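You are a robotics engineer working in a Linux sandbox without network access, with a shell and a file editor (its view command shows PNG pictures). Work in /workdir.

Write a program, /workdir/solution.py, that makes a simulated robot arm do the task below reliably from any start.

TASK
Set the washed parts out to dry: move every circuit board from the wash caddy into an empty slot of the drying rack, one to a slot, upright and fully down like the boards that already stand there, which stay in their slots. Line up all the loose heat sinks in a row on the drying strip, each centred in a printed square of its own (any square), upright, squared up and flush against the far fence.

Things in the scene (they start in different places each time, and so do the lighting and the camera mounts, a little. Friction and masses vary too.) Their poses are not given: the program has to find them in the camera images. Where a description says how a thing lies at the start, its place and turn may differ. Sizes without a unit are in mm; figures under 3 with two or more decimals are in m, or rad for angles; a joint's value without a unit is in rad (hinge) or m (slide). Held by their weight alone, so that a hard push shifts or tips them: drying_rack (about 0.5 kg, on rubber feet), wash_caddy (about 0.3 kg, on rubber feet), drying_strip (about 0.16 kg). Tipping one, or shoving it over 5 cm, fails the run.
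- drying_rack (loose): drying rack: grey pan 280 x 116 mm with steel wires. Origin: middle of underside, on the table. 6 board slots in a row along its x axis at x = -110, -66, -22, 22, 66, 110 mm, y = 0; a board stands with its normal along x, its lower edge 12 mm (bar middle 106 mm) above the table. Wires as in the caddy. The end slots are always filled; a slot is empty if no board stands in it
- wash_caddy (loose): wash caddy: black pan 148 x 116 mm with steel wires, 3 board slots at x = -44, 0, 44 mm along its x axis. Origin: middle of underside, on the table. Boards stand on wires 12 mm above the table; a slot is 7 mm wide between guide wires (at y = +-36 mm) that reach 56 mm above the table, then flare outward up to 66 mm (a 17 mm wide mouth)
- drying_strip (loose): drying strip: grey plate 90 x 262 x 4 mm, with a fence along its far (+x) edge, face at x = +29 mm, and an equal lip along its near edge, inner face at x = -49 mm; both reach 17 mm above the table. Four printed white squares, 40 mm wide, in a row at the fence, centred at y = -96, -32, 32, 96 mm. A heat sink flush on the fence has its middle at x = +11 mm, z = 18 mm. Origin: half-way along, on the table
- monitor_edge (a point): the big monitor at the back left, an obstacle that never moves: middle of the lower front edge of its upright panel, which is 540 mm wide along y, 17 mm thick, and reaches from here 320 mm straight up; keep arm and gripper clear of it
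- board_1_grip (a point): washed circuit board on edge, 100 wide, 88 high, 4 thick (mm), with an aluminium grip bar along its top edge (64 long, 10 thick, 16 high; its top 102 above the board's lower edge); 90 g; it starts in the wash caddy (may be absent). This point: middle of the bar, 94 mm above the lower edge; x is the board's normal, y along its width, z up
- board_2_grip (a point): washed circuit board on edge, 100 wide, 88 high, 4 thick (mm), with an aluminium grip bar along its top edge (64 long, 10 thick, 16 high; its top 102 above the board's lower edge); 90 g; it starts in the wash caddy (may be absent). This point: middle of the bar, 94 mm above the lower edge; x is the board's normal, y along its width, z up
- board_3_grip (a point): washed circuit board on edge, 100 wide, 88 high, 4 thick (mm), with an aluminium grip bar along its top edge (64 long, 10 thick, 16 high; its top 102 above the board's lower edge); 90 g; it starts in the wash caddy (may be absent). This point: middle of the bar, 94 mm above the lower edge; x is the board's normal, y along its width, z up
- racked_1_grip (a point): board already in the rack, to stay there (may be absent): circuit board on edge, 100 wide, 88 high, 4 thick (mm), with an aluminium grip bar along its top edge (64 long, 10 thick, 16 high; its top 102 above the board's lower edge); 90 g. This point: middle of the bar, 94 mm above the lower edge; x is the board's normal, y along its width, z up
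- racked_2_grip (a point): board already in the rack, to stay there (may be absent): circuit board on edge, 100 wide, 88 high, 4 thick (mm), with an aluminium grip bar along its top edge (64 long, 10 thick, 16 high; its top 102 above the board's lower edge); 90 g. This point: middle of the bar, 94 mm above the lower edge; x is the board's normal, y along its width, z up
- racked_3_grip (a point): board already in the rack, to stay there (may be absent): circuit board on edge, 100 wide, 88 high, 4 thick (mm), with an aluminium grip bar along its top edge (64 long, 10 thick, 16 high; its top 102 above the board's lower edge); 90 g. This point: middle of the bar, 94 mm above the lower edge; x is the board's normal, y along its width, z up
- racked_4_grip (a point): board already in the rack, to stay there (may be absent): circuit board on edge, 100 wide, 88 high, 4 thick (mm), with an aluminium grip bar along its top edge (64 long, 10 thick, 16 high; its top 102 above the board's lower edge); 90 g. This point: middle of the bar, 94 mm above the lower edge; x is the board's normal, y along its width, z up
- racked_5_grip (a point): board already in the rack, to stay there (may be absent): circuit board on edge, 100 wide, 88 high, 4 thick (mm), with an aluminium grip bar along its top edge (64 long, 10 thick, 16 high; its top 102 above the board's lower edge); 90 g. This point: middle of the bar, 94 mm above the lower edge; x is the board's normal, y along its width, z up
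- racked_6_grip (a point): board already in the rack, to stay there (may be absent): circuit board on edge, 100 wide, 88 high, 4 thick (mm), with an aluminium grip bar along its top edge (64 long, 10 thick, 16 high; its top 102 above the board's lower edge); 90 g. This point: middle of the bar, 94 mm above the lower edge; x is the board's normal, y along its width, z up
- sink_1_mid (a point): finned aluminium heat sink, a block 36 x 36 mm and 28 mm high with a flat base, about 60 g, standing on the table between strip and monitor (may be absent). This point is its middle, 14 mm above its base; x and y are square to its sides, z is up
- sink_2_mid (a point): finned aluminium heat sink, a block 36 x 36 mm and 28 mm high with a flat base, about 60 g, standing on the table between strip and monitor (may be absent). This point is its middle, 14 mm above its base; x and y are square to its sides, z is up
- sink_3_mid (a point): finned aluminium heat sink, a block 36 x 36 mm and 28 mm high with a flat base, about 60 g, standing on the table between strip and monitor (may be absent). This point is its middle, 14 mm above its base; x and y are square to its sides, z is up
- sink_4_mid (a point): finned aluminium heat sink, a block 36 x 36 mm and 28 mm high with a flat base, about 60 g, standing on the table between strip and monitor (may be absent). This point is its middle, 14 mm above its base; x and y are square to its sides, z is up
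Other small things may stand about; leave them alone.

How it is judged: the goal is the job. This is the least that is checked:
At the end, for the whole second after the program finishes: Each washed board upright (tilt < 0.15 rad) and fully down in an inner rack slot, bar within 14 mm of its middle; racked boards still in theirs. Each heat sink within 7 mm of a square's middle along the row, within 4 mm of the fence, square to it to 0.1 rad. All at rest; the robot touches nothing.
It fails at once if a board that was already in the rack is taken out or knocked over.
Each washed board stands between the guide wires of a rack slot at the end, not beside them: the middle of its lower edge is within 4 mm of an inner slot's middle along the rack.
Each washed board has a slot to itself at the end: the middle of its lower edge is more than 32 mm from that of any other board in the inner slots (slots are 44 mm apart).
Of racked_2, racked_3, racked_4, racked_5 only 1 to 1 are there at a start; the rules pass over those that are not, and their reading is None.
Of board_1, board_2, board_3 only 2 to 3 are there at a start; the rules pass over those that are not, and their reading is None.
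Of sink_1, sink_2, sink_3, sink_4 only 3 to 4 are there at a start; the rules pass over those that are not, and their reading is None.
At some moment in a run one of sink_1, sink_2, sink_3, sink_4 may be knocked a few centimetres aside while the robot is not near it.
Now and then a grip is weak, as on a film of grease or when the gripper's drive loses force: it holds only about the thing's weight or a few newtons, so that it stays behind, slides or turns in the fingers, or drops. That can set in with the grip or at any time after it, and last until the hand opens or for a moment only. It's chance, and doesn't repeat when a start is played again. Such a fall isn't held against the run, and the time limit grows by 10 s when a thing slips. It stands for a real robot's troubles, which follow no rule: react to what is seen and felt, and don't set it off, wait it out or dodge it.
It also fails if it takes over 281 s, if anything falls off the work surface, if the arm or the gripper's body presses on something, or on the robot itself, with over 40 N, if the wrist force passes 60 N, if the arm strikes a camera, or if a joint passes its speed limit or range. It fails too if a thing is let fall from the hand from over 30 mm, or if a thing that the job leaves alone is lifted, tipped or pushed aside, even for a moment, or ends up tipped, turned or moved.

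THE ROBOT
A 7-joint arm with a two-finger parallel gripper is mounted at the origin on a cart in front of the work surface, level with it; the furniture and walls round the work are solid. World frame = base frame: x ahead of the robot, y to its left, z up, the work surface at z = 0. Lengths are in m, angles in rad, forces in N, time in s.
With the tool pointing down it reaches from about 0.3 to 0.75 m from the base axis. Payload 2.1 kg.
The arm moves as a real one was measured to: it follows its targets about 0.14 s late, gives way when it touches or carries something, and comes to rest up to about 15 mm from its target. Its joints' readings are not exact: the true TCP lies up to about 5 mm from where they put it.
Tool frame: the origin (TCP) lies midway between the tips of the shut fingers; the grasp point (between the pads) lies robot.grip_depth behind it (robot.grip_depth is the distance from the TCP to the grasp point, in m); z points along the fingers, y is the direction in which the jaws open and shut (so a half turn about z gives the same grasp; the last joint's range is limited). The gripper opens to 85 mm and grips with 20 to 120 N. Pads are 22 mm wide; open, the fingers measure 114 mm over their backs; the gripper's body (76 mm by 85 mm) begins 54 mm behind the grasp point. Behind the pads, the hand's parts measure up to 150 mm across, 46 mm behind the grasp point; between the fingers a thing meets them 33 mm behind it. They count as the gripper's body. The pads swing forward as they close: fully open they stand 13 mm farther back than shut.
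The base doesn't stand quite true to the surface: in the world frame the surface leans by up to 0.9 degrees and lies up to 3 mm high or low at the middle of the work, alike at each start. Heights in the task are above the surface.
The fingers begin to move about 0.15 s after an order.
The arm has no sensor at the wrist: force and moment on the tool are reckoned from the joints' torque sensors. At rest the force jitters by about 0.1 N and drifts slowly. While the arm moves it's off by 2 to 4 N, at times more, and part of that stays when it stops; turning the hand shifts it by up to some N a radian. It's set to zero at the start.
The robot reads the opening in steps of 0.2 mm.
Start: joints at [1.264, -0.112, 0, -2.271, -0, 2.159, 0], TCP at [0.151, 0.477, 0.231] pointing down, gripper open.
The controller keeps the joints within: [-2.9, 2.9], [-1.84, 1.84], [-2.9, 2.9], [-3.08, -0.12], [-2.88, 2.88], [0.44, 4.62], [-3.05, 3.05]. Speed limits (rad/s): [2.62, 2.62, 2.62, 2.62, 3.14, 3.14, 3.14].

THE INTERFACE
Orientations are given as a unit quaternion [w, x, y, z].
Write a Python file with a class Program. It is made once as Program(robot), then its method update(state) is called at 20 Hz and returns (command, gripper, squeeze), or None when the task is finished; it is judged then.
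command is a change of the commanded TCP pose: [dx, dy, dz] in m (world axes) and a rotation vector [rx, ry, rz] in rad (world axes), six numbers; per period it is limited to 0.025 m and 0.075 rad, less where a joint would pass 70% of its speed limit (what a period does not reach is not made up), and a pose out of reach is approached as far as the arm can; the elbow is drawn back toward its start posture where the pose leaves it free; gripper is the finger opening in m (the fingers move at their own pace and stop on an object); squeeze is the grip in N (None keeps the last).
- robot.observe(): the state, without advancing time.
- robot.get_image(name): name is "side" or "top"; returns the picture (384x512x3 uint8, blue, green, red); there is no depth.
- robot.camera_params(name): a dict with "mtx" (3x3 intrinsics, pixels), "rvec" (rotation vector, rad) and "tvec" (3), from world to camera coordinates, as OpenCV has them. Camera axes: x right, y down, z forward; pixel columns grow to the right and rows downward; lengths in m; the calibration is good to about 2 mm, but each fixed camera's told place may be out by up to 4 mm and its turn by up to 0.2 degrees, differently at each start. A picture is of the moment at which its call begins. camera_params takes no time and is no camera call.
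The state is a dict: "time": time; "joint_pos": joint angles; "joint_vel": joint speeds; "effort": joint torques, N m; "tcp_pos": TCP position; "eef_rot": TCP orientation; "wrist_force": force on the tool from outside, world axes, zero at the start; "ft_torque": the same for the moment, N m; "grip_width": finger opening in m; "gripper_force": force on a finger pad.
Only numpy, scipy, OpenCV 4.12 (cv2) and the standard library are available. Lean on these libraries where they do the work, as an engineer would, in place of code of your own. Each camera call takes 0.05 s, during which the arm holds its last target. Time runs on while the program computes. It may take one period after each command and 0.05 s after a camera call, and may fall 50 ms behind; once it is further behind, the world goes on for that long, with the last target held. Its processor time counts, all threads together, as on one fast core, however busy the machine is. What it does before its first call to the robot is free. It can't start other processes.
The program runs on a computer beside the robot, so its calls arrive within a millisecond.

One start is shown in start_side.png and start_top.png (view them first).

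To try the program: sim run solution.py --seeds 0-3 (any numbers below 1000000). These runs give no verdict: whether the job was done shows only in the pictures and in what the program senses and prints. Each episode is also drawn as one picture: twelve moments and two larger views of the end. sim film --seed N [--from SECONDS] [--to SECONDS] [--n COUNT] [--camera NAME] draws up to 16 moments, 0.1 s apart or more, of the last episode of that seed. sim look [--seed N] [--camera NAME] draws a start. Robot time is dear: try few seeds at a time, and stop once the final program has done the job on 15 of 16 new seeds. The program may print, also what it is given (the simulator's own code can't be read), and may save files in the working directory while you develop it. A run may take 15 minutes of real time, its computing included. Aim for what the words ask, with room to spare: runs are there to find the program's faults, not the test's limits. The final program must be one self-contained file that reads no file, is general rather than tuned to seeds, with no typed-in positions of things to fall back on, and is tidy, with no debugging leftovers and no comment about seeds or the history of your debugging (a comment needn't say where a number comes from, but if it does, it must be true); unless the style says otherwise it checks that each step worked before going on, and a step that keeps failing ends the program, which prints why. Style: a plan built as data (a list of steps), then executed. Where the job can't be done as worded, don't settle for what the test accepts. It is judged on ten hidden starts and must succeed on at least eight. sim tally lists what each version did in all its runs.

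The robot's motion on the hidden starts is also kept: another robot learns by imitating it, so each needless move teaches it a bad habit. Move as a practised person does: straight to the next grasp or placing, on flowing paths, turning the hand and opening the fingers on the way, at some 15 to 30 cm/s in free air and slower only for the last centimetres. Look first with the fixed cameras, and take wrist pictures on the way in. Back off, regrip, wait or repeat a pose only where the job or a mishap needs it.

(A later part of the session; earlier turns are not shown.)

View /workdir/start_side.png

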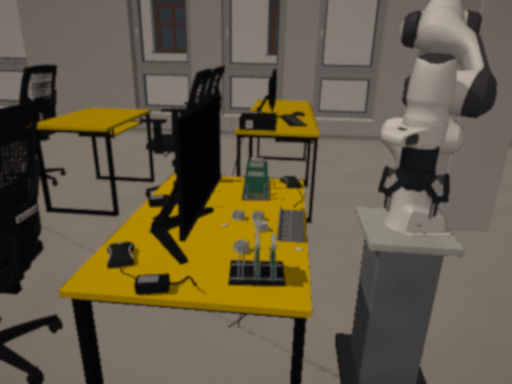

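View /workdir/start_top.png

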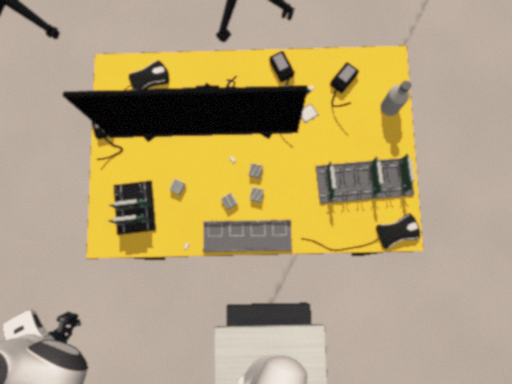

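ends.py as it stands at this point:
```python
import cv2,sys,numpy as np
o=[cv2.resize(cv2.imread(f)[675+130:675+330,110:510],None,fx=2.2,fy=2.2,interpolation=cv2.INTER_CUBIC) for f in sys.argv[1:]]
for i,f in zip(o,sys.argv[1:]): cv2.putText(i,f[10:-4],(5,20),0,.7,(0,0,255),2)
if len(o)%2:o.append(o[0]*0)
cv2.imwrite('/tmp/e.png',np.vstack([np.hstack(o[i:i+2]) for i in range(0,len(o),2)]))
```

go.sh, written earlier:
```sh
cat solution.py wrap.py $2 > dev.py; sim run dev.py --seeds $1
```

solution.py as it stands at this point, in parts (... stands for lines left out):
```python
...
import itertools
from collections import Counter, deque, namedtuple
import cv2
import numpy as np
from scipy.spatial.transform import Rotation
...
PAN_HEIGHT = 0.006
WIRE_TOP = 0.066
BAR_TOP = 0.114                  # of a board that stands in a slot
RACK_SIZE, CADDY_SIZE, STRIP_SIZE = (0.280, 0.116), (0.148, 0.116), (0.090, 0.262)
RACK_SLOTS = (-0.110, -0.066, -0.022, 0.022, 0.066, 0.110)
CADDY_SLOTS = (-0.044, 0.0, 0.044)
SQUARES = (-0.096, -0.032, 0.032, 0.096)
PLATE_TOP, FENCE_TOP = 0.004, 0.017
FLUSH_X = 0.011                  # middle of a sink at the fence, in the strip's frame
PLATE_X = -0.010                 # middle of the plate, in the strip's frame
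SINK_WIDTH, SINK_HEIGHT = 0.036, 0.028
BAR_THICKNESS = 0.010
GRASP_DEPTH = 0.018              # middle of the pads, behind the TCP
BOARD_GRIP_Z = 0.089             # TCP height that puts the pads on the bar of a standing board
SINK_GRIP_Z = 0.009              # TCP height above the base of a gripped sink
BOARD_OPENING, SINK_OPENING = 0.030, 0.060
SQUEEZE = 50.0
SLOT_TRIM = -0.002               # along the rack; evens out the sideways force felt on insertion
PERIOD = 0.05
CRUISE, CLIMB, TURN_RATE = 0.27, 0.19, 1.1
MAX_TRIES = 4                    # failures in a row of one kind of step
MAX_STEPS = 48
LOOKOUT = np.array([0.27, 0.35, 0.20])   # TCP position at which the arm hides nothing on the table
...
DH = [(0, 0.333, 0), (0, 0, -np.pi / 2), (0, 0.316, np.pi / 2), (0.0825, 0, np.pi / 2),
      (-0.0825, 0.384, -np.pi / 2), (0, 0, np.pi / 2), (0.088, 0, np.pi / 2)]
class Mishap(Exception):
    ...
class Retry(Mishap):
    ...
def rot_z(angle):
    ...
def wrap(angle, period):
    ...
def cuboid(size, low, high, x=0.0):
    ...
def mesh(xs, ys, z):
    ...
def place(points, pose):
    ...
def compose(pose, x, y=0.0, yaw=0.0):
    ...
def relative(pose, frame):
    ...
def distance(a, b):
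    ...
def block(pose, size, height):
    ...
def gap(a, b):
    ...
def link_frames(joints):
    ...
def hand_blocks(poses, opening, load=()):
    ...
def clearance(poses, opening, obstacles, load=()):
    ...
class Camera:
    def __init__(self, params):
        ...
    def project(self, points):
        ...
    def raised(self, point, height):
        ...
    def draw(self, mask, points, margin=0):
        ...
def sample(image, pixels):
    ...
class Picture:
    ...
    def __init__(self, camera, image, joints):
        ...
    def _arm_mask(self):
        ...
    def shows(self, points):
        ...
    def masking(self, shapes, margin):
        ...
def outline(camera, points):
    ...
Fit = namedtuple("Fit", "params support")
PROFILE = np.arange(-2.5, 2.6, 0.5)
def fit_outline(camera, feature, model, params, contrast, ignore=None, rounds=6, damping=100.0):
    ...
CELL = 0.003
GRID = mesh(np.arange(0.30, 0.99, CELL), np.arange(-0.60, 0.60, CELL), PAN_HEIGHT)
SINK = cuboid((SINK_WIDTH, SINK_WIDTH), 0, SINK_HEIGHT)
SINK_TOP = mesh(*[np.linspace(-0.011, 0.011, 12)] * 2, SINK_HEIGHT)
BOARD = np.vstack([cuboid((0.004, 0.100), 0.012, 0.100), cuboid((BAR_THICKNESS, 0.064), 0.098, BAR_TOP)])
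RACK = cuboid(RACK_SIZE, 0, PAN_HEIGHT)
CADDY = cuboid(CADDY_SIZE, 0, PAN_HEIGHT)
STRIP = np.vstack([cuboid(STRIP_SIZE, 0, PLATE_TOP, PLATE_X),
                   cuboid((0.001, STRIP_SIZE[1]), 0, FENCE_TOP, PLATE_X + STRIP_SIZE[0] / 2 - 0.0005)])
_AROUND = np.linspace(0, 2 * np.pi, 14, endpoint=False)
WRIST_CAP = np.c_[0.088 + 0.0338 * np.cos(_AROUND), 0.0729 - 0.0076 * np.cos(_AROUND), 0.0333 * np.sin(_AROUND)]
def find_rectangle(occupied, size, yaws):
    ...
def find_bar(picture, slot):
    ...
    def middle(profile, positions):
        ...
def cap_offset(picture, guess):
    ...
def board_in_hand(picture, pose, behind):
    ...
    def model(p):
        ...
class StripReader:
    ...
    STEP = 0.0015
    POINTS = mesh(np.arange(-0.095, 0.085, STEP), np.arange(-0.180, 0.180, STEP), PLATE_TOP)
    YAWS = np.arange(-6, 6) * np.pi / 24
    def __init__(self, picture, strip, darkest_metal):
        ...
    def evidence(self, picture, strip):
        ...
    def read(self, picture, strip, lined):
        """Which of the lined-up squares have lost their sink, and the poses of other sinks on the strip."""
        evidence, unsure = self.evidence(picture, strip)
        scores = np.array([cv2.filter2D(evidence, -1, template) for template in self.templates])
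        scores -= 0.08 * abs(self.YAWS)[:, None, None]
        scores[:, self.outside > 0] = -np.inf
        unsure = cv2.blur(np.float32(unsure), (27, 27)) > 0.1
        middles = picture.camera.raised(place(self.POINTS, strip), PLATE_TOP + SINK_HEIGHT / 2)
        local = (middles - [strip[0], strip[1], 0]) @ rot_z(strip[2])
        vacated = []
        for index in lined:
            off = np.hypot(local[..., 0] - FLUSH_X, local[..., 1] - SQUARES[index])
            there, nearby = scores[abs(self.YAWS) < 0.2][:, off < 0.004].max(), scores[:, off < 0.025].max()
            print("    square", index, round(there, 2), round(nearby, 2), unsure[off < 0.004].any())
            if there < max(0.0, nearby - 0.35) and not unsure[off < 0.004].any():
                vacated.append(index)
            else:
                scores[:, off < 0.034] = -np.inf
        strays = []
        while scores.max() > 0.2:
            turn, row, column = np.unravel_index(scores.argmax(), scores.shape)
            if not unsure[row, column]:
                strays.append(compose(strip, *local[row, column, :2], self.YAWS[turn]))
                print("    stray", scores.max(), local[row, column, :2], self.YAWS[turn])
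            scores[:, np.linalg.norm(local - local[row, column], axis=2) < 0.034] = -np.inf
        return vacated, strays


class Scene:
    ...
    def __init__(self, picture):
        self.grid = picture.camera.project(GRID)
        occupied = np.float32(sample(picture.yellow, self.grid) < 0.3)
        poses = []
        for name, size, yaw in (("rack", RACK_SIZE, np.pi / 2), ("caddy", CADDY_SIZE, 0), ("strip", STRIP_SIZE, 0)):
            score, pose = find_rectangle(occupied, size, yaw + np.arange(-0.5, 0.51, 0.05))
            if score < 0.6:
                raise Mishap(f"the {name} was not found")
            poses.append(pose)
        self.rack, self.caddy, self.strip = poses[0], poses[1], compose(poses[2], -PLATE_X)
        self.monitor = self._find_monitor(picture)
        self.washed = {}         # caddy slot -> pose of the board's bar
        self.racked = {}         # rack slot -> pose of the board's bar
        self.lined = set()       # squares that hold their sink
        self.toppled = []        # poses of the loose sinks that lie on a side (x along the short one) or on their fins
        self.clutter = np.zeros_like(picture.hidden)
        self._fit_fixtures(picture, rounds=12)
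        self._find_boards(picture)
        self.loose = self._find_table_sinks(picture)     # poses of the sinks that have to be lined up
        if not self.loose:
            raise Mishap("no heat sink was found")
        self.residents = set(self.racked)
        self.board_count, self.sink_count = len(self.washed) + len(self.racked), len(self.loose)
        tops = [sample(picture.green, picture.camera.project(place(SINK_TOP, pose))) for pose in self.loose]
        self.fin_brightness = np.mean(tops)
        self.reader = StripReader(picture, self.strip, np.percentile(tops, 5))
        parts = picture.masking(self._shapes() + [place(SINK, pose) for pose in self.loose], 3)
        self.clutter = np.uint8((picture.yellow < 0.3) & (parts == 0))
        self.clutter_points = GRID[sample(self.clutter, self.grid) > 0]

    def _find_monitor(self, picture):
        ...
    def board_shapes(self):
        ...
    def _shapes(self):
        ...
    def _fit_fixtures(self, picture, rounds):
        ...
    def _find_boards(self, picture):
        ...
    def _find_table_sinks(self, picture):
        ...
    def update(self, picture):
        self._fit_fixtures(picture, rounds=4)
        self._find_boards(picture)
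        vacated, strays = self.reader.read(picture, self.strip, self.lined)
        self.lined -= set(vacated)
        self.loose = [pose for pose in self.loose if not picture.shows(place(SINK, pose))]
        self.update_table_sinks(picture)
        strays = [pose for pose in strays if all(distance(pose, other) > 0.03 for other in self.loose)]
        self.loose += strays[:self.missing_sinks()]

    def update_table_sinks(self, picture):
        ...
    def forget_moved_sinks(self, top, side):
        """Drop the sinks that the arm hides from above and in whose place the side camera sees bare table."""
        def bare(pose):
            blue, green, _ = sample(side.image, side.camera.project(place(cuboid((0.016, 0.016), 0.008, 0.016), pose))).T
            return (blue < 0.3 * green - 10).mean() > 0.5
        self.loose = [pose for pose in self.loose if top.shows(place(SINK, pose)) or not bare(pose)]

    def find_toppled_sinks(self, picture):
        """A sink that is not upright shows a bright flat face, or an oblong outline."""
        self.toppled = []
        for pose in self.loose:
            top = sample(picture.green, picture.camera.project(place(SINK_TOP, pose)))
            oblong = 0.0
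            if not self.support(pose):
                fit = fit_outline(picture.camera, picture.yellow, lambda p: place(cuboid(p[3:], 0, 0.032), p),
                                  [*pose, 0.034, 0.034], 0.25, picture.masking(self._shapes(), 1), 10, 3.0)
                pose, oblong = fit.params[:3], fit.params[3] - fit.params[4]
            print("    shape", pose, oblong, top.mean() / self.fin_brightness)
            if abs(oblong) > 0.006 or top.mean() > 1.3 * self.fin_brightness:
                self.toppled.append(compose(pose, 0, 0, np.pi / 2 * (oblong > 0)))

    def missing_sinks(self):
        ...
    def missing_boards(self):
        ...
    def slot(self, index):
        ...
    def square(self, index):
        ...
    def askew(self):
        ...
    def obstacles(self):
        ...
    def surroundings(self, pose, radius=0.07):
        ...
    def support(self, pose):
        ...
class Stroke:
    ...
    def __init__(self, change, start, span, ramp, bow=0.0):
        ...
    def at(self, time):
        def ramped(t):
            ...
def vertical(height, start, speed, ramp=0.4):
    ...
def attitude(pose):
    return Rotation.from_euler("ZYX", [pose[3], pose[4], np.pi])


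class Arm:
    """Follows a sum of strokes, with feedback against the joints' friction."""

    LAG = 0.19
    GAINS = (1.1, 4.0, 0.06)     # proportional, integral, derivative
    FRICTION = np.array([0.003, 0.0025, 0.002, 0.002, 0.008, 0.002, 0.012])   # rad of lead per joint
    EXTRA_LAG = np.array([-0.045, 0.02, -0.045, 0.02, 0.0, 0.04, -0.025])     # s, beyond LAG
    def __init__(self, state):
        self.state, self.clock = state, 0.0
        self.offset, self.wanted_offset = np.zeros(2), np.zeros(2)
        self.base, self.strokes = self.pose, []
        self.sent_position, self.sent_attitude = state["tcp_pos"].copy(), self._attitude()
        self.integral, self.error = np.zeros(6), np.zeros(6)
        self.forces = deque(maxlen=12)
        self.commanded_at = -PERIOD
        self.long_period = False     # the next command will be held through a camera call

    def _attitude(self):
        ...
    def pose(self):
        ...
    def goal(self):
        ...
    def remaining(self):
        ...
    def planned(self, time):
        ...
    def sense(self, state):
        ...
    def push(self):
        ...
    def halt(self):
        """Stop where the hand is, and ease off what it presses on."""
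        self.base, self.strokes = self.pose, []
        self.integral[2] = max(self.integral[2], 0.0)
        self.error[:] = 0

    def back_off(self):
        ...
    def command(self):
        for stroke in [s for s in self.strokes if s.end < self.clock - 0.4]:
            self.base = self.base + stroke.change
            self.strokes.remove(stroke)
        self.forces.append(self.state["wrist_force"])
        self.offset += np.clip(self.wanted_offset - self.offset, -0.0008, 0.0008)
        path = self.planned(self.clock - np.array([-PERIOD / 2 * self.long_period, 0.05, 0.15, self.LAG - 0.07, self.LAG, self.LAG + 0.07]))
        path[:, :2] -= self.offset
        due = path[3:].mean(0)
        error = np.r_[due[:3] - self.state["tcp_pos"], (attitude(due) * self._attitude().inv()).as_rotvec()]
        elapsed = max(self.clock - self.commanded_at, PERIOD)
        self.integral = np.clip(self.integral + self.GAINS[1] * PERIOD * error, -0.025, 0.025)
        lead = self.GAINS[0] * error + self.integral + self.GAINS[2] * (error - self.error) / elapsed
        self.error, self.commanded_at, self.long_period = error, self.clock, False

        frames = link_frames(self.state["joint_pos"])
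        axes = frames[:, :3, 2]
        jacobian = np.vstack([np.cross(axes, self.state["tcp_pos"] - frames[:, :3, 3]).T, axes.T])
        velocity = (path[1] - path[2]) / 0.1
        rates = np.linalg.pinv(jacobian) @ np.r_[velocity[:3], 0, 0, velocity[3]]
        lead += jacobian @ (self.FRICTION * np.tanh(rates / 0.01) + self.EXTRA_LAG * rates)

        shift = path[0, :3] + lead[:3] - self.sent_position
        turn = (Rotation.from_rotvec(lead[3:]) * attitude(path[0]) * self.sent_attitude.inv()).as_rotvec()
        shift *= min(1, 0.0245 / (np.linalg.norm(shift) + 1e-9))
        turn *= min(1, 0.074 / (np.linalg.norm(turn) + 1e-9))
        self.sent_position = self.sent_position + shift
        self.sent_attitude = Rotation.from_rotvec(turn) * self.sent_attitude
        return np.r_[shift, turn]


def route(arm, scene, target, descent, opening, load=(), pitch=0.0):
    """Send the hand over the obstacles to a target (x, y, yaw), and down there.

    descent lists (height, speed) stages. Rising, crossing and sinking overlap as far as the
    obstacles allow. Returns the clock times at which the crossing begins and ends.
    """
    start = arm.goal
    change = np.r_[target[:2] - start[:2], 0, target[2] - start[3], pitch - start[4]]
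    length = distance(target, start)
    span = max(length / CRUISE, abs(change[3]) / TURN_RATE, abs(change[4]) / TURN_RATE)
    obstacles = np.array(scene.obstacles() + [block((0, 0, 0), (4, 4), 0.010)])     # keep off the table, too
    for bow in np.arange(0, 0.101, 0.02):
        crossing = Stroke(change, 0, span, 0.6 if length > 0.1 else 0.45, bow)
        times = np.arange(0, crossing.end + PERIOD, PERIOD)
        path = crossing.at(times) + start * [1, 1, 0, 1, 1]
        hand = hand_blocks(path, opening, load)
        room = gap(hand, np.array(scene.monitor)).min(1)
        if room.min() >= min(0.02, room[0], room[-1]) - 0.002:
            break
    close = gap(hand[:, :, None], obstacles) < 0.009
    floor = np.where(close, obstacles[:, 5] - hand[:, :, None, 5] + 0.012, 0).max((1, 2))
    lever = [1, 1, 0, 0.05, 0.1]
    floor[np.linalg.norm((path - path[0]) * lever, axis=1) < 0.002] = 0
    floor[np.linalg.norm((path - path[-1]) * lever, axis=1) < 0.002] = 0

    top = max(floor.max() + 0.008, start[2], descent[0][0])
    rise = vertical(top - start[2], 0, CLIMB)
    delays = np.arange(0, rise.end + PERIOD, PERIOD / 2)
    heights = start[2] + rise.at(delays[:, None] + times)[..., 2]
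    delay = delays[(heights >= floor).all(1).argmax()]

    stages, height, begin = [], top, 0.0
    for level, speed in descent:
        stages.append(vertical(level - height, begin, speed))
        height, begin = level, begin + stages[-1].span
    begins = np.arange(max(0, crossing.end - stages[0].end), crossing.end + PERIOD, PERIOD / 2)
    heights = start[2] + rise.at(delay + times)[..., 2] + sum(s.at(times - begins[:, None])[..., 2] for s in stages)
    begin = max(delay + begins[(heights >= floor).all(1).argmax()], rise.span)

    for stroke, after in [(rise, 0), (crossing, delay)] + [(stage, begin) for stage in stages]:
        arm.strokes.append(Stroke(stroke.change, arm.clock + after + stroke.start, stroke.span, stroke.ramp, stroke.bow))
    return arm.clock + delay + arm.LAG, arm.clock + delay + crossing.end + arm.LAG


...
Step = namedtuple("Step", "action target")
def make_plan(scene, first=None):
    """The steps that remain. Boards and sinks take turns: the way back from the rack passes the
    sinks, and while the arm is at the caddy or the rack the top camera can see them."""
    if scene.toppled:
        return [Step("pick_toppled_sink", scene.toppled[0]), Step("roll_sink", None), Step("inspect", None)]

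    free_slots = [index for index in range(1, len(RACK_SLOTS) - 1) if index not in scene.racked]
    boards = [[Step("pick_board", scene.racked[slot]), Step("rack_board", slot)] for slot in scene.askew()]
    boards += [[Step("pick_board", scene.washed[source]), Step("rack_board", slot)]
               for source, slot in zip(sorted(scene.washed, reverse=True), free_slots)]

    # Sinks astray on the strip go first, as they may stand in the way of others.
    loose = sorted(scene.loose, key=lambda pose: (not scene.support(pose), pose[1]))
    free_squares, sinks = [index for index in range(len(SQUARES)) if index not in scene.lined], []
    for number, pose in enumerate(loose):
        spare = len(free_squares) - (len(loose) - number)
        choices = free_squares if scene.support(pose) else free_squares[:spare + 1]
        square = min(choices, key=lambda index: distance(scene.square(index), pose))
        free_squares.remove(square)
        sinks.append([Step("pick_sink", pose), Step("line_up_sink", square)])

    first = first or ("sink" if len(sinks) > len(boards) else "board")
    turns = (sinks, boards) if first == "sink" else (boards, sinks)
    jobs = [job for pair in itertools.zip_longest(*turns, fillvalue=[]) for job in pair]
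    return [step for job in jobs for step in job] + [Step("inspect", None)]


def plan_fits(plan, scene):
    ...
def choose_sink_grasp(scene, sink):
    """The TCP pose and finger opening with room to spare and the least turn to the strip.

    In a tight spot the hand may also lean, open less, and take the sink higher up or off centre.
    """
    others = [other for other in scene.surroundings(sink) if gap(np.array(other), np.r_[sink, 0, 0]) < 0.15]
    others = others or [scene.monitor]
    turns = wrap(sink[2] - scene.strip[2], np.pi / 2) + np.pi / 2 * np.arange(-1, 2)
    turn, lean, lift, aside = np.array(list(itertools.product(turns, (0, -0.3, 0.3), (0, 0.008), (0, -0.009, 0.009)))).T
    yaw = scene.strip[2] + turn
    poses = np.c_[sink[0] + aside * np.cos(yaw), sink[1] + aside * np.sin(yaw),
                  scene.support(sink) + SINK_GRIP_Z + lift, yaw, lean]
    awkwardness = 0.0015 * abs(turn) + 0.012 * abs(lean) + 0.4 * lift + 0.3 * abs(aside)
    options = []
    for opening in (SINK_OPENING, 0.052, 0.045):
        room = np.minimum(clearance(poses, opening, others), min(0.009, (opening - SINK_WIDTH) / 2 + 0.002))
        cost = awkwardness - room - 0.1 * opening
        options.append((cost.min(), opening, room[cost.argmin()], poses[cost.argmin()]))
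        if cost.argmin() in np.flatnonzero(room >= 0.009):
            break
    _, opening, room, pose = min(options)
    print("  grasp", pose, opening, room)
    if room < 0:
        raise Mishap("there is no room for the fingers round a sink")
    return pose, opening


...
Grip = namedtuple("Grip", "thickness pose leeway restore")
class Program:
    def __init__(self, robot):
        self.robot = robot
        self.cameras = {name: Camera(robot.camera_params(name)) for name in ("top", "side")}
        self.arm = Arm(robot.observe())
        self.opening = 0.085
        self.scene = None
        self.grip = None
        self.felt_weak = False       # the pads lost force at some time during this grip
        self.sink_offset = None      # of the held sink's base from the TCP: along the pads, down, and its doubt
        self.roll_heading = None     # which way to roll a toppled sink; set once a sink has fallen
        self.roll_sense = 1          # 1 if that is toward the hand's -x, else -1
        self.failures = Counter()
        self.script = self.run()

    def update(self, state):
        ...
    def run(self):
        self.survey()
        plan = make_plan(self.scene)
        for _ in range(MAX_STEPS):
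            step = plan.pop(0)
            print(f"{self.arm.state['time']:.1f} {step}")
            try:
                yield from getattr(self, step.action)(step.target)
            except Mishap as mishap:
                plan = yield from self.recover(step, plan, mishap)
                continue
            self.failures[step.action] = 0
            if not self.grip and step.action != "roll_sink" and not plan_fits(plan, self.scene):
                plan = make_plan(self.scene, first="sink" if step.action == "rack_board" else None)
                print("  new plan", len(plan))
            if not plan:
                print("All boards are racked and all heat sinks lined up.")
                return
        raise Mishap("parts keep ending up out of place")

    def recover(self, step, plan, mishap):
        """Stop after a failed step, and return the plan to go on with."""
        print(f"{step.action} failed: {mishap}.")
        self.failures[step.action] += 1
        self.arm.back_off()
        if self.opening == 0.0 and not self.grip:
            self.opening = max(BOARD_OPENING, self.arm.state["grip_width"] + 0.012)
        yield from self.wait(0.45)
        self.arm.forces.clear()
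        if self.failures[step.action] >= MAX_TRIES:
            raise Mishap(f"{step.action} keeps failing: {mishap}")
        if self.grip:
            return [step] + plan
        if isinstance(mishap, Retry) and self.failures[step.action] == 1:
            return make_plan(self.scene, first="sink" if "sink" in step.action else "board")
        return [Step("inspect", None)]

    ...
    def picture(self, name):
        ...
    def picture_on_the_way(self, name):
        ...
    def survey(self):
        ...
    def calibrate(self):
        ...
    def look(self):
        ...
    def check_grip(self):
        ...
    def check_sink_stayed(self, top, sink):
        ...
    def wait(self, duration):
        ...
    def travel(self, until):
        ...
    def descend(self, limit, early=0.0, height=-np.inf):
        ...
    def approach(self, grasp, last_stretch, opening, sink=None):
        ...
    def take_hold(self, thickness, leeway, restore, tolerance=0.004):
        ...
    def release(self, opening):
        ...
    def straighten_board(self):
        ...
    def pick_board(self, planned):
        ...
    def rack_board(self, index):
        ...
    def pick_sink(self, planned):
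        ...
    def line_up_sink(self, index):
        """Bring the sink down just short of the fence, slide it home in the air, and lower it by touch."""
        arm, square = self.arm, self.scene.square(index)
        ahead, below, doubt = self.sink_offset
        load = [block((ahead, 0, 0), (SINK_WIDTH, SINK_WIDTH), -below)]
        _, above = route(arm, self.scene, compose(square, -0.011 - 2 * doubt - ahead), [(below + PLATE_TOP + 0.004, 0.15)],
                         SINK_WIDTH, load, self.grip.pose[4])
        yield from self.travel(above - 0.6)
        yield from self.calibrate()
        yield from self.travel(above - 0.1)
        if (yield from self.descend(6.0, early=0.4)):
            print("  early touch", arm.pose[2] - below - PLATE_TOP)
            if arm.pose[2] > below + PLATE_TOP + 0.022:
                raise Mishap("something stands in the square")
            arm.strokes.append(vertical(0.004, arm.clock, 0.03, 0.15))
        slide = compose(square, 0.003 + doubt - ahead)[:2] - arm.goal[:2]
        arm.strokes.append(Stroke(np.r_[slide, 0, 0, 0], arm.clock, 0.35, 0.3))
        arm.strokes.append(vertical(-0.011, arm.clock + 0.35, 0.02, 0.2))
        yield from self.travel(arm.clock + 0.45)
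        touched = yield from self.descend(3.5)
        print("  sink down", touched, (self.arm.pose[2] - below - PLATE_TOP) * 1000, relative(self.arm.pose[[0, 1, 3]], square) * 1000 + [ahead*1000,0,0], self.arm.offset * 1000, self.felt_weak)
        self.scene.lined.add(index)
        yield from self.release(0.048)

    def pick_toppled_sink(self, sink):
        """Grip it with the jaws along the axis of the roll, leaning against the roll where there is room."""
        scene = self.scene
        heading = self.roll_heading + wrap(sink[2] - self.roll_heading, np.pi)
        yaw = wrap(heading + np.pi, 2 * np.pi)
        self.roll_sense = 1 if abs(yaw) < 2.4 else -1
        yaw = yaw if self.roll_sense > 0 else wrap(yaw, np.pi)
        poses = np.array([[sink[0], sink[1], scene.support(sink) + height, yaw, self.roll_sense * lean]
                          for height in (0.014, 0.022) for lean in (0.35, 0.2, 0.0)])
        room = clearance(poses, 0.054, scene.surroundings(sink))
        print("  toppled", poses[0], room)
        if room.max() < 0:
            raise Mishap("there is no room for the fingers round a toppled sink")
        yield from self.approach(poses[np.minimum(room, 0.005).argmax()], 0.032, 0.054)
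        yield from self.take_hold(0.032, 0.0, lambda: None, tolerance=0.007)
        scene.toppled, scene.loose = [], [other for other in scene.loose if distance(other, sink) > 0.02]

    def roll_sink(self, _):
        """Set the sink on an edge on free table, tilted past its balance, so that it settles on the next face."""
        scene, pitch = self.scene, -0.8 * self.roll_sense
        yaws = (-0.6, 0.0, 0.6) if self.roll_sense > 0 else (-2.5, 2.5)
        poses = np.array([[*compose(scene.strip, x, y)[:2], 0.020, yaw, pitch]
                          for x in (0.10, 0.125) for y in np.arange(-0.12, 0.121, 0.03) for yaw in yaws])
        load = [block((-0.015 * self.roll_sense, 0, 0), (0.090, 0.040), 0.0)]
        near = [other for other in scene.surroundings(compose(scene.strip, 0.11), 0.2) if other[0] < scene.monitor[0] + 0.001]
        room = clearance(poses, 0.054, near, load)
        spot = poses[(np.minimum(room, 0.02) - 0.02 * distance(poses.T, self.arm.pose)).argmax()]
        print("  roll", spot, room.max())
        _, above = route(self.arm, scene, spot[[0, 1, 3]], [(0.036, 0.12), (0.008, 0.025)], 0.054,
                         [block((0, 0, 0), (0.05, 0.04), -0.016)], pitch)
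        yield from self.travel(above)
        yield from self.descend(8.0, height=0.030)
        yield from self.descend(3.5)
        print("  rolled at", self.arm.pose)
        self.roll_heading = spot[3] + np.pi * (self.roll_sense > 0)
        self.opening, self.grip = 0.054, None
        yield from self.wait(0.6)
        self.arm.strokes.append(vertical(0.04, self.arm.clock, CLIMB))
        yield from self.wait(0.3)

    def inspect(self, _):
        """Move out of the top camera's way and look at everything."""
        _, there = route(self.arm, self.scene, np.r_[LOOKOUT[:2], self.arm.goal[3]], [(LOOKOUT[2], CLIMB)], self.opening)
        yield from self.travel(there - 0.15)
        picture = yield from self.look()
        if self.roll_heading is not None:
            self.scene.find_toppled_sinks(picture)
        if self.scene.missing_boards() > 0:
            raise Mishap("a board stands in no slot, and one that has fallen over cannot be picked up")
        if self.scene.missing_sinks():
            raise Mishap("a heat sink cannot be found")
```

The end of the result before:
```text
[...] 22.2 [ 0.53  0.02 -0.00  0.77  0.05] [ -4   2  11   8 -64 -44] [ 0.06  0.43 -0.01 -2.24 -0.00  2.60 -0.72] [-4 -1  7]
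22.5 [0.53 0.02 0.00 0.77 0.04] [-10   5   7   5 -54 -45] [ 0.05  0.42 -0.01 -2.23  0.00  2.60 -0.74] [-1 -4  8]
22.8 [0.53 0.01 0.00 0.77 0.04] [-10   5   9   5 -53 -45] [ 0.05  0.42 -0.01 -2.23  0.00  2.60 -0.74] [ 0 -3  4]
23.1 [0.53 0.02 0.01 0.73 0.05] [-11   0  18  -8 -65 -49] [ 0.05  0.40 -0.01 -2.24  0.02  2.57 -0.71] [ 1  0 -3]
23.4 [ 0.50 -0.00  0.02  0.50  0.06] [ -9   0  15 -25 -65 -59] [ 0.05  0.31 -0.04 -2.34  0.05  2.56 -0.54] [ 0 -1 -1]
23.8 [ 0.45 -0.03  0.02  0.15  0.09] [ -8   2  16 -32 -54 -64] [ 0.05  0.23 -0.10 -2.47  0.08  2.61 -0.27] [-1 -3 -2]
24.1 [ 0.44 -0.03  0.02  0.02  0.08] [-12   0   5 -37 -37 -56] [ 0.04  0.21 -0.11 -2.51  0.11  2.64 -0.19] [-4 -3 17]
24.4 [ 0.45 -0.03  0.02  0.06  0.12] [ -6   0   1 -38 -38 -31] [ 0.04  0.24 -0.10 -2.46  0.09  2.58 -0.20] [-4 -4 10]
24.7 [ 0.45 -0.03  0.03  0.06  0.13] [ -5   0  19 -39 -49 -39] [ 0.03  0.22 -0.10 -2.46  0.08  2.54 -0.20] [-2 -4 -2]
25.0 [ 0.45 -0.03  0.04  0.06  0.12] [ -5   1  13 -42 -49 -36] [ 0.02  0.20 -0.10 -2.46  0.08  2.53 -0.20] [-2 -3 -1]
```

```bash
cd /workdir; python3 - <<'E'
s=open('solution.py').read()
def rep(a,b):
    global s
    assert s.count(a)==1,(s.count(a),a)
    s=s.replace(a,b)
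rep("* PERIOD * error, -0.025, 0.025)","* PERIOD * error, -self.REACH, self.REACH)")
rep("    FRICTION = np","    REACH = np.repeat([0.08, 0.5], 3)    # of the integral; it also makes up for commands that were cut short\n    FRICTION = np")
rep("        self.integral[2] = max(self.integral[2], 0.0)\n","        self.integral = self.integrals[0]\n")
rep("        self.forces = deque(maxlen=12)\n","        self.forces, self.integrals = deque(maxlen=12), deque([self.integral], maxlen=7)\n")
rep('        self.forces.append(self.state["wrist_force"])\n','        self.forces.append(self.state["wrist_force"])\n        self.integrals.append(self.integral)\n')
rep("(0, -0.3, 0.3)","(0, -0.22, 0.22)")
rep("0.012 * abs(lean)","0.016 * abs(lean)")
rep("        yaws = (-0.6, 0.0, 0.6) if self.roll_sense > 0 else (-2.5, 2.5)\n","        # The hand leans sideways: toward the monitor there is no room, and toward the base the wrist locks.\n        yaws = (-1.4, -1.0, 1.0, 1.4) if self.roll_sense > 0 else (-2.1, -1.75, 1.75, 2.1)\n")
rep("for lean in (0.35, 0.2, 0.0)])","for lean in leans])")
rep("        poses = np.array([[sink[0], sink[1], scene.support(sink) + height","        leans = (0.2, 0.0) if np.cos(heading) > 0.6 else (0.35, 0.2, 0.0)\n        poses = np.array([[sink[0], sink[1], scene.support(sink) + height")
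rep("        spot = poses[(np.minimum(room, 0.02) - 0.02 * distance(poses.T, self.arm.pose)).argmax()]\n","        effort = distance(poses.T, self.arm.pose) + 0.1 * abs(poses[:, 3] - self.arm.pose[3])\n        spot = poses[(np.minimum(room, 0.02) - 0.02 * effort).argmax()]\n")
open('solution.py','w').write(s)
E
cat > drop.py <<'E'

_P2=Program
class Program(_P2):
    def survey(s):
        super().survey();s.scene.toppled=[sorted(s.scene.loose,key=lambda p:p[1])[1]];s.roll_heading=1.5
    def line_up_sink(s,i):
        yield from super().line_up_sink(i);yield from s.inspect(None);raise SystemExit
    def pick_board(s,b):
        raise SystemExit
        yield
    def update(s,st):
        try: return super().update(st)
        except SystemExit: s._save();return None
E
sh go.sh 23-24 drop.py > out.txt; grep -v "printed\|grasp\|square\|stray" out.txt|cut -c1-130; python3 ends.py $(grep -o "pics/film.*png" out.txt)
```

View /tmp/e.png

```text
seed 23: ran (19.27 s, 0.12 s of it while the program computed)
  peaks (forces smoothed over 0.04 s; joint_speed as a share of its limit): {'wrist_N': 8.26, 'joint_speed': 0.72}
    log 84445
    0.0 Step(action='pick_toppled_sink', target=array([ 0.61 ,  0.043, -0.218]))
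      toppled [ 0.61   0.043  0.014 -0.218  0.35 ] [-0.073 -0.024  0.008 -0.073 -0.024  0.008]
    3.8 Step(action='roll_sink', target=None)
      roll [ 0.53   0.057  0.02  -1.4   -0.8  ] 0.019307890185406348
      rolled at [ 0.529  0.06   0.023 -1.422 -0.809]
    7.1 Step(action='inspect', target=None)
        shape [ 0.535 -0.008 -1.16 ] -0.0006882592900557469 1.0611302
        shape [ 0.547  0.259 -0.042] 0.001946220840606805 1.0281956
        shape [0.528 0.047 0.132] -0.00285744346940265 1.1928406
        shape [0.554 0.172 0.018] 0.0016556868826171842 1.0238838
      new plan 13
    9.2 Step(action='pick_sink', target=array([ 0.537, -0.008, -1.053]))
    12.3 Step(action='line_up_sink', target=0)
      sink down True -0.9656139215980415 [ 2.531 -0.057  1.847] [ 1.133 -3.943] False
        shape [ 0.547  0.259 -0.044] 0.0021529197093916527 1.0283389
        shape [0.528 0.047 0.13 ] -0.0030269471462582437 1.1890626
        shape [0.554 0.172 0.018] 0.0016744197026415247 1.0235829
seed 24: ran (19.13 s, 0.08 s of it while the program computed)
  peaks (forces smoothed over 0.04 s; joint_speed as a share of its limit): {'wrist_N': 9.79, 'joint_speed': 0.69}
    log 07206
    0.0 Step(action='pick_toppled_sink', target=array([ 0.573,  0.129, -0.359]))
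      toppled [ 0.573  0.129  0.014 -0.359  0.35 ] [-0.042  0.004  0.021 -0.042  0.004  0.021]
    3.5 Step(action='roll_sink', target=None)
      roll [ 0.586  0.139  0.02   1.    -0.8  ] 0.013407484945171995
      rolled at [ 0.585  0.137  0.017  1.005 -0.796]
    7.5 Step(action='inspect', target=None)
        shape [ 0.592  0.15  -0.559] -0.00016089098725700912 0.8621791
        shape [ 0.588  0.211 -0.455] 0.0028272440511436098 1.0464512
        shape [ 0.595  0.026 -1.072] -0.0015629999007027093 0.97395474
      new plan 11
    9.6 Step(action='pick_sink', target=array([ 0.596,  0.026, -1.061]))
    12.8 Step(action='line_up_sink', target=1)
      sink down True -0.16595860199509344 [ 2.022 -0.705 -4.418] [-1.57   2.773] False
        shape [ 0.592  0.15  -0.557] -0.0002691746495498068 0.8626415
        shape [ 0.588  0.211 -0.455] 0.0027555322102114158 1.0470554
seed 23 drawn, picture: /workdir/pics/film_54_23.png
seed 24 drawn, picture: /workdir/pics/film_54_24.png
2 run
```

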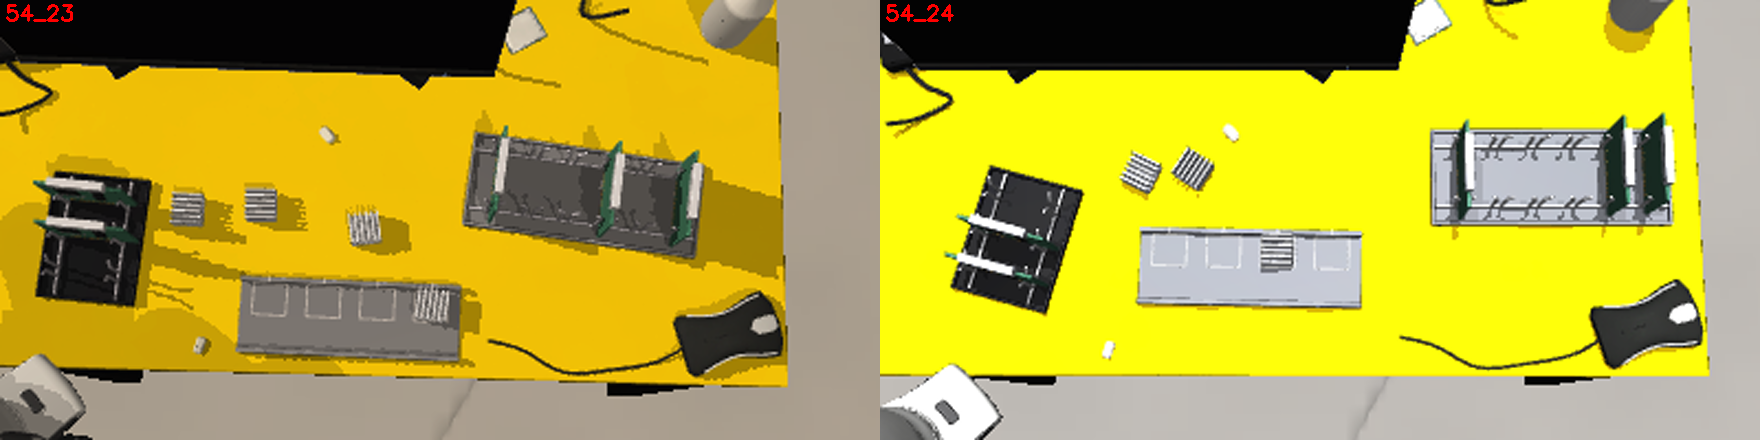

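```bash
cd /workdir; python3 - <<'E'
s=open('solution.py').read()
def rep(a,b):
    global s
    assert s.count(a)==1,(s.count(a),a)
    s=s.replace(a,b)
def between(a,b,new):
    global s
    i=s.index(a);j=s.index(b,i) if b else len(s)
    s=s[:i]+new+s[j:]
rep("abs(change[4]) / TURN_RATE)","2 * abs(change[4]) / TURN_RATE)")
rep("        self.toppled = []        # poses of the loose sinks that lie on a side (x along the short one) or on their fins\n",
"        self.toppled = None      # pose of a loose sink that is not upright, x along its short side\n        self.upside_down = False     # whether that one stands on its fins\n        self.doubtful = False    # whether the last look left the state of the strip unclear\n")
rep("    def find_toppled_sinks(self, picture):","    def find_toppled_sink(self, picture):")
rep("        self.toppled = []\n","        self.toppled = None\n")
rep("                self.toppled.append(compose(pose, 0, 0, np.pi / 2 * (oblong > 0)))\n","                self.toppled = compose(pose, 0, 0, np.pi / 2 * (oblong > 0))\n                self.upside_down = abs(oblong) <= 0.006 and not self.support(pose)\n")
rep("    if scene.toppled:\n","    if scene.toppled is not None:\n")
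rep("scene.toppled[0])","scene.toppled)")
rep("scene.toppled, scene.loose = [], [","scene.toppled, scene.loose = None, [")
rep("        self.roll_heading = spot[3] + np.pi * (self.roll_sense > 0)\n","        # From its fins it has to roll on; if it stays on its side, the other way is the one to try.\n        self.roll_heading = spot[3] + np.pi * ((self.roll_sense > 0) == scene.upside_down)\n")
# strip doubt
rep('''        """Which of the lined-up squares have lost their sink, and the poses of other sinks on the strip."""''','''        """The lined-up squares that have lost their sink, those that cannot be judged,
        and the poses of other sinks on the strip, the likeliest first."""''')
rep("        vacated = []\n","        vacated, unjudged = [], []\n")
between("            if there < max(0.0","        strays = []",'''            if unsure[off < 0.004].any():
                unjudged.append(index)
            elif there < max(0.0, nearby - 0.35):
                vacated.append(index)
                continue
            scores[:, off < 0.034] = -np.inf
''')
rep("        return vacated, strays","        return vacated, unjudged, strays")
rep("        vacated, strays = self.reader","        vacated, unjudged, strays = self.reader")
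rep("        self.loose += strays[:self.missing_sinks()]\n","        missing = self.missing_sinks()\n        self.doubtful = bool(unjudged) or (missing > 0 and len(strays) != missing)\n        self.loose += strays[:missing]\n")
rep("    # Sinks astray on the strip go first, as they may stand in the way of others.\n    loose = sorted(scene.loose, key=lambda pose: (not scene.support(pose), pose[1]))\n",
"    # Sinks astray on the strip may be in the way: they go first, and none is moved while one is unaccounted for.\n    loose = [] if scene.missing_sinks() else sorted(scene.loose, key=lambda pose: (not scene.support(pose), pose[1]))\n")
between("    def inspect(self, _):",None,'''    def put_sink_back(self, _):
        grip, below = self.grip, self.sink_offset[1]
        _, above = route(self.arm, self.scene, grip.pose[[0, 1, 3]],
                         [(grip.pose[2] + 0.008, 0.15), (grip.pose[2] - 0.004, 0.025)], SINK_WIDTH,
                         [block((0, 0, 0), (SINK_WIDTH, SINK_WIDTH), -below)], grip.pose[4])
        yield from self.travel(above)
        yield from self.descend(4.0)
        grip.restore()
        yield from self.release(0.048)

    def inspect(self, _):
        """Move out of the top camera's way and look at everything; if the arm's shadow
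        leaves a doubt, go on to where the arm was when the first picture was taken."""
        for spot in (LOOKOUT, self.home):
            _, there = route(self.arm, self.scene, np.r_[spot[:2], self.arm.goal[3]], [(spot[2], CLIMB)], self.opening)
            yield from self.travel(there - 0.15)
            picture = yield from self.look()
            if not self.scene.doubtful and not self.scene.missing_boards():
                break
        if self.roll_heading is not None:
            self.scene.find_toppled_sink(picture)
''')
rep("        self.opening = 0.085\n","        self.home = self.arm.pose[:3]\n        self.opening = 0.085\n")
between("            self.failures[step.action] = 0\n","    def recover",'''            self.failures[step.action] = 0
            if step.action == "inspect":
                self.check_all_found()
            if step.action in ("rack_board", "line_up_sink", "inspect") and not plan_fits(plan, self.scene):
                plan = make_plan(self.scene, first="sink" if step.action == "rack_board" else None)
                print("  new plan", len(plan))
            if not plan:
                if self.scene.washed:
                    raise Mishap("the rack has no empty slot left")
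                print("All boards are racked and all heat sinks lined up.")
                return
        raise Mishap("parts keep ending up out of place")

    def check_all_found(self):
        if self.scene.missing_boards() > 0:
            raise Mishap("a board stands in no slot, and one that has fallen over cannot be picked up")
        if self.scene.missing_sinks():
            raise Mishap("a heat sink cannot be found")

''')
rep('''        if self.grip:
            return [step] + plan
''','''        if self.grip and step.action == "line_up_sink":
            return [Step("put_sink_back", None), Step("inspect", None)]
        if self.grip:
            return [step] + plan
''')
rep("        self.failures[step.action] += 1\n        self.arm.back_off()\n","        self.failures[step.action] += 1\n        self.arm.back_off()\n")
rep("        yield from self.wait(0.45)\n        self.arm.forces.clear()\n","        yield from self.wait(0.45)\n        self.arm.forces.clear()\n        if self.grip and self.arm.state[\"grip_width\"] < self.grip.thickness - 0.004:\n            self.grip, self.opening = None, BOARD_OPENING\n")
rep("below + PLATE_TOP + 0.022","below + PLATE_TOP + 0.016")
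open('solution.py','w').write(s)
E
cat > drop.py <<'E'

_P2=Program
class Program(_P2):
    n=0
    def approach(s,g,l,o,sink=None):
        if sink is None and s.n==0:
            g=g.copy();g[4]=[.3,-.3][int(s._id)%2];g[:2]-=rot_z(g[3])[:2,0]*.017*np.sin(g[4]);print('turned',g[4])
        yield from super().approach(g,l,o,sink)
    def rack_board(s,i):
        s.felt_weak=True;s.n+=1
        yield from super().rack_board(i)
    def line_up_sink(s,i):
        if s.n and s.scene.lined and s.n<10:
            s.n=10;j=min(s.scene.lined);s.scene.lined.discard(j);s.scene.loose.append(np.array([.9,.5,0]))
            try: yield from super().line_up_sink(j)
            finally: s.scene.loose.pop();s.scene.lined.add(j)
        else: yield from super().line_up_sink(i)
    def inspect(s,_):
        yield from super().inspect(_);print({i:relative(b,s.scene.slot(i))[:2]*1e3 for i,b in s.scene.racked.items()},s.scene.residents,s.scene.loose,s.scene.lined);raise SystemExit
    def update(s,st):
        try: return super().update(st)
        except SystemExit: s._save();return None
E
sh go.sh 23-24 drop.py > out.txt; grep -v "printed\|grasp\|square [0-9]\|stray" out.txt|cut -c1-260; python3 ends.py $(grep -o "pics/film.*png" out.txt)
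```

View /tmp/e.png

```text
seed 23: ran (28.48 s, 0.08 s of it while the program computed)
  peaks (forces smoothed over 0.04 s; joint_speed as a share of its limit): {'wrist_N': 12.63, 'joint_speed': 0.36}
    log 84445
    0.0 Step(action='pick_sink', target=array([ 0.536, -0.008,  0.388]))
    3.9 Step(action='line_up_sink', target=0)
      sink down True -1.185639568196898 [ 3.402 -0.107 -1.649] [ 1.199 -4.086] False
    6.7 Step(action='pick_board', target=array([ 0.555,  0.369, -0.061]))
    turned -0.3
    10.1 Step(action='rack_board', target=1)
      in hand [-0.003  0.005  0.234]
      board down True 2.550099778368592 [    0.22     -6.742 -1572.221] [ 1.58  -4.704] True
    15.6 Step(action='pick_sink', target=array([ 0.61 ,  0.043, -0.218]))
    18.7 Step(action='line_up_sink', target=1)
      early touch 0.02701381860495296
    line_up_sink failed: something stands in the square.
    20.9 Step(action='put_sink_back', target=None)
    23.1 Step(action='inspect', target=None)
    {0: array([ 1.879, -0.479]), 1: array([-2.926,  3.742]), 2: array([1.642, 1.41 ]), 5: array([1.099, 3.076])} {0, 2, 5} [array([ 0.547,  0.259, -0.072]), array([ 0.615,  0.044, -0.261]), array([0.555, 0.172, 0.014])] {0}
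seed 24: ran (26.42 s, 0.07 s of it while the program computed)
  peaks (forces smoothed over 0.04 s; joint_speed as a share of its limit): {'wrist_N': 26.27, 'joint_speed': 0.37}
    log 07206
    0.0 Step(action='pick_sink', target=array([ 0.596,  0.026, -1.062]))
    3.9 Step(action='line_up_sink', target=1)
      sink down True -1.5794749390368596 [ 2.798  0.3   -1.13 ] [-1.643  3.599] False
    6.7 Step(action='pick_board', target=array([ 0.511,  0.354, -0.265]))
    turned 0.3
    9.8 Step(action='rack_board', target=2)
      in hand [-0.007  0.012 -0.264]
      board down True 2.0167300824215637 [   -0.547    -5.93  -1570.381] [-2.987  3.297] True
    15.0 Step(action='pick_sink', target=array([ 0.573,  0.129, -0.359]))
    18.5 Step(action='line_up_sink', target=2)
    line_up_sink failed: the hand met something on its way.
    20.6 Step(action='put_sink_back', target=None)
    22.7 Step(action='inspect', target=None)
    {0: array([ 1.363, -4.578]), 1: array([ 0.747, -0.631]), 2: array([ 1.305, 10.875]), 5: array([-1.787,  5.076])} {0, 1, 5} [array([ 0.575,  0.13 , -0.365]), array([ 0.589,  0.211, -0.456])] {1}
seed 23 drawn, picture: /workdir/pics/film_56_23.png
seed 24 drawn, picture: /workdir/pics/film_56_24.png
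2 run
```

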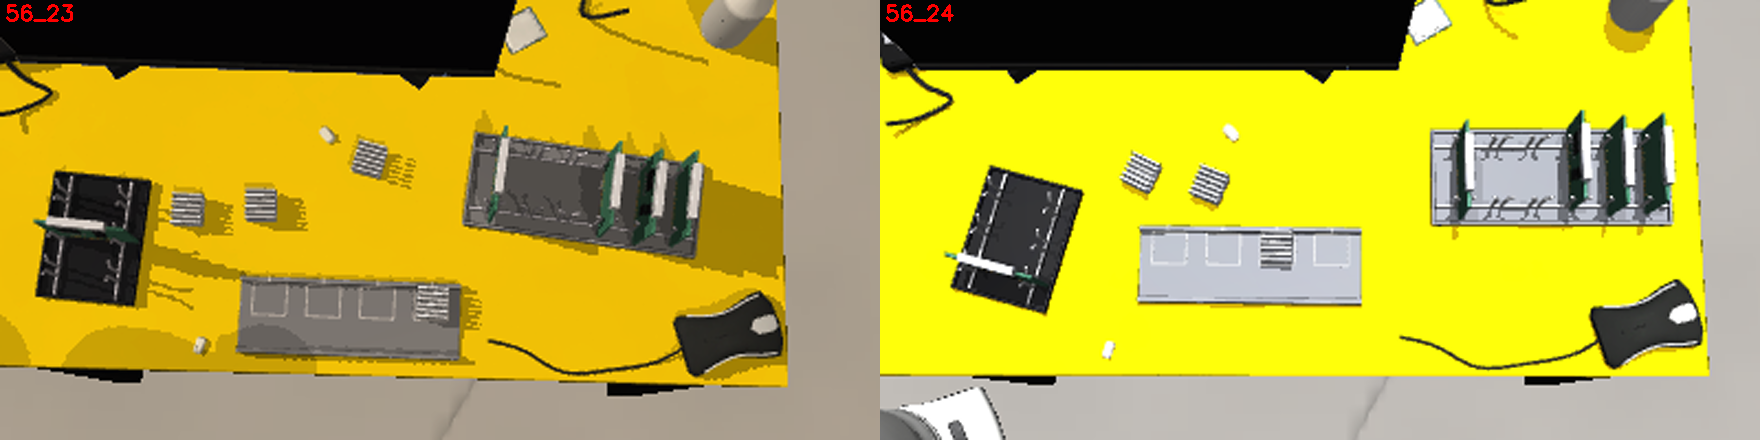

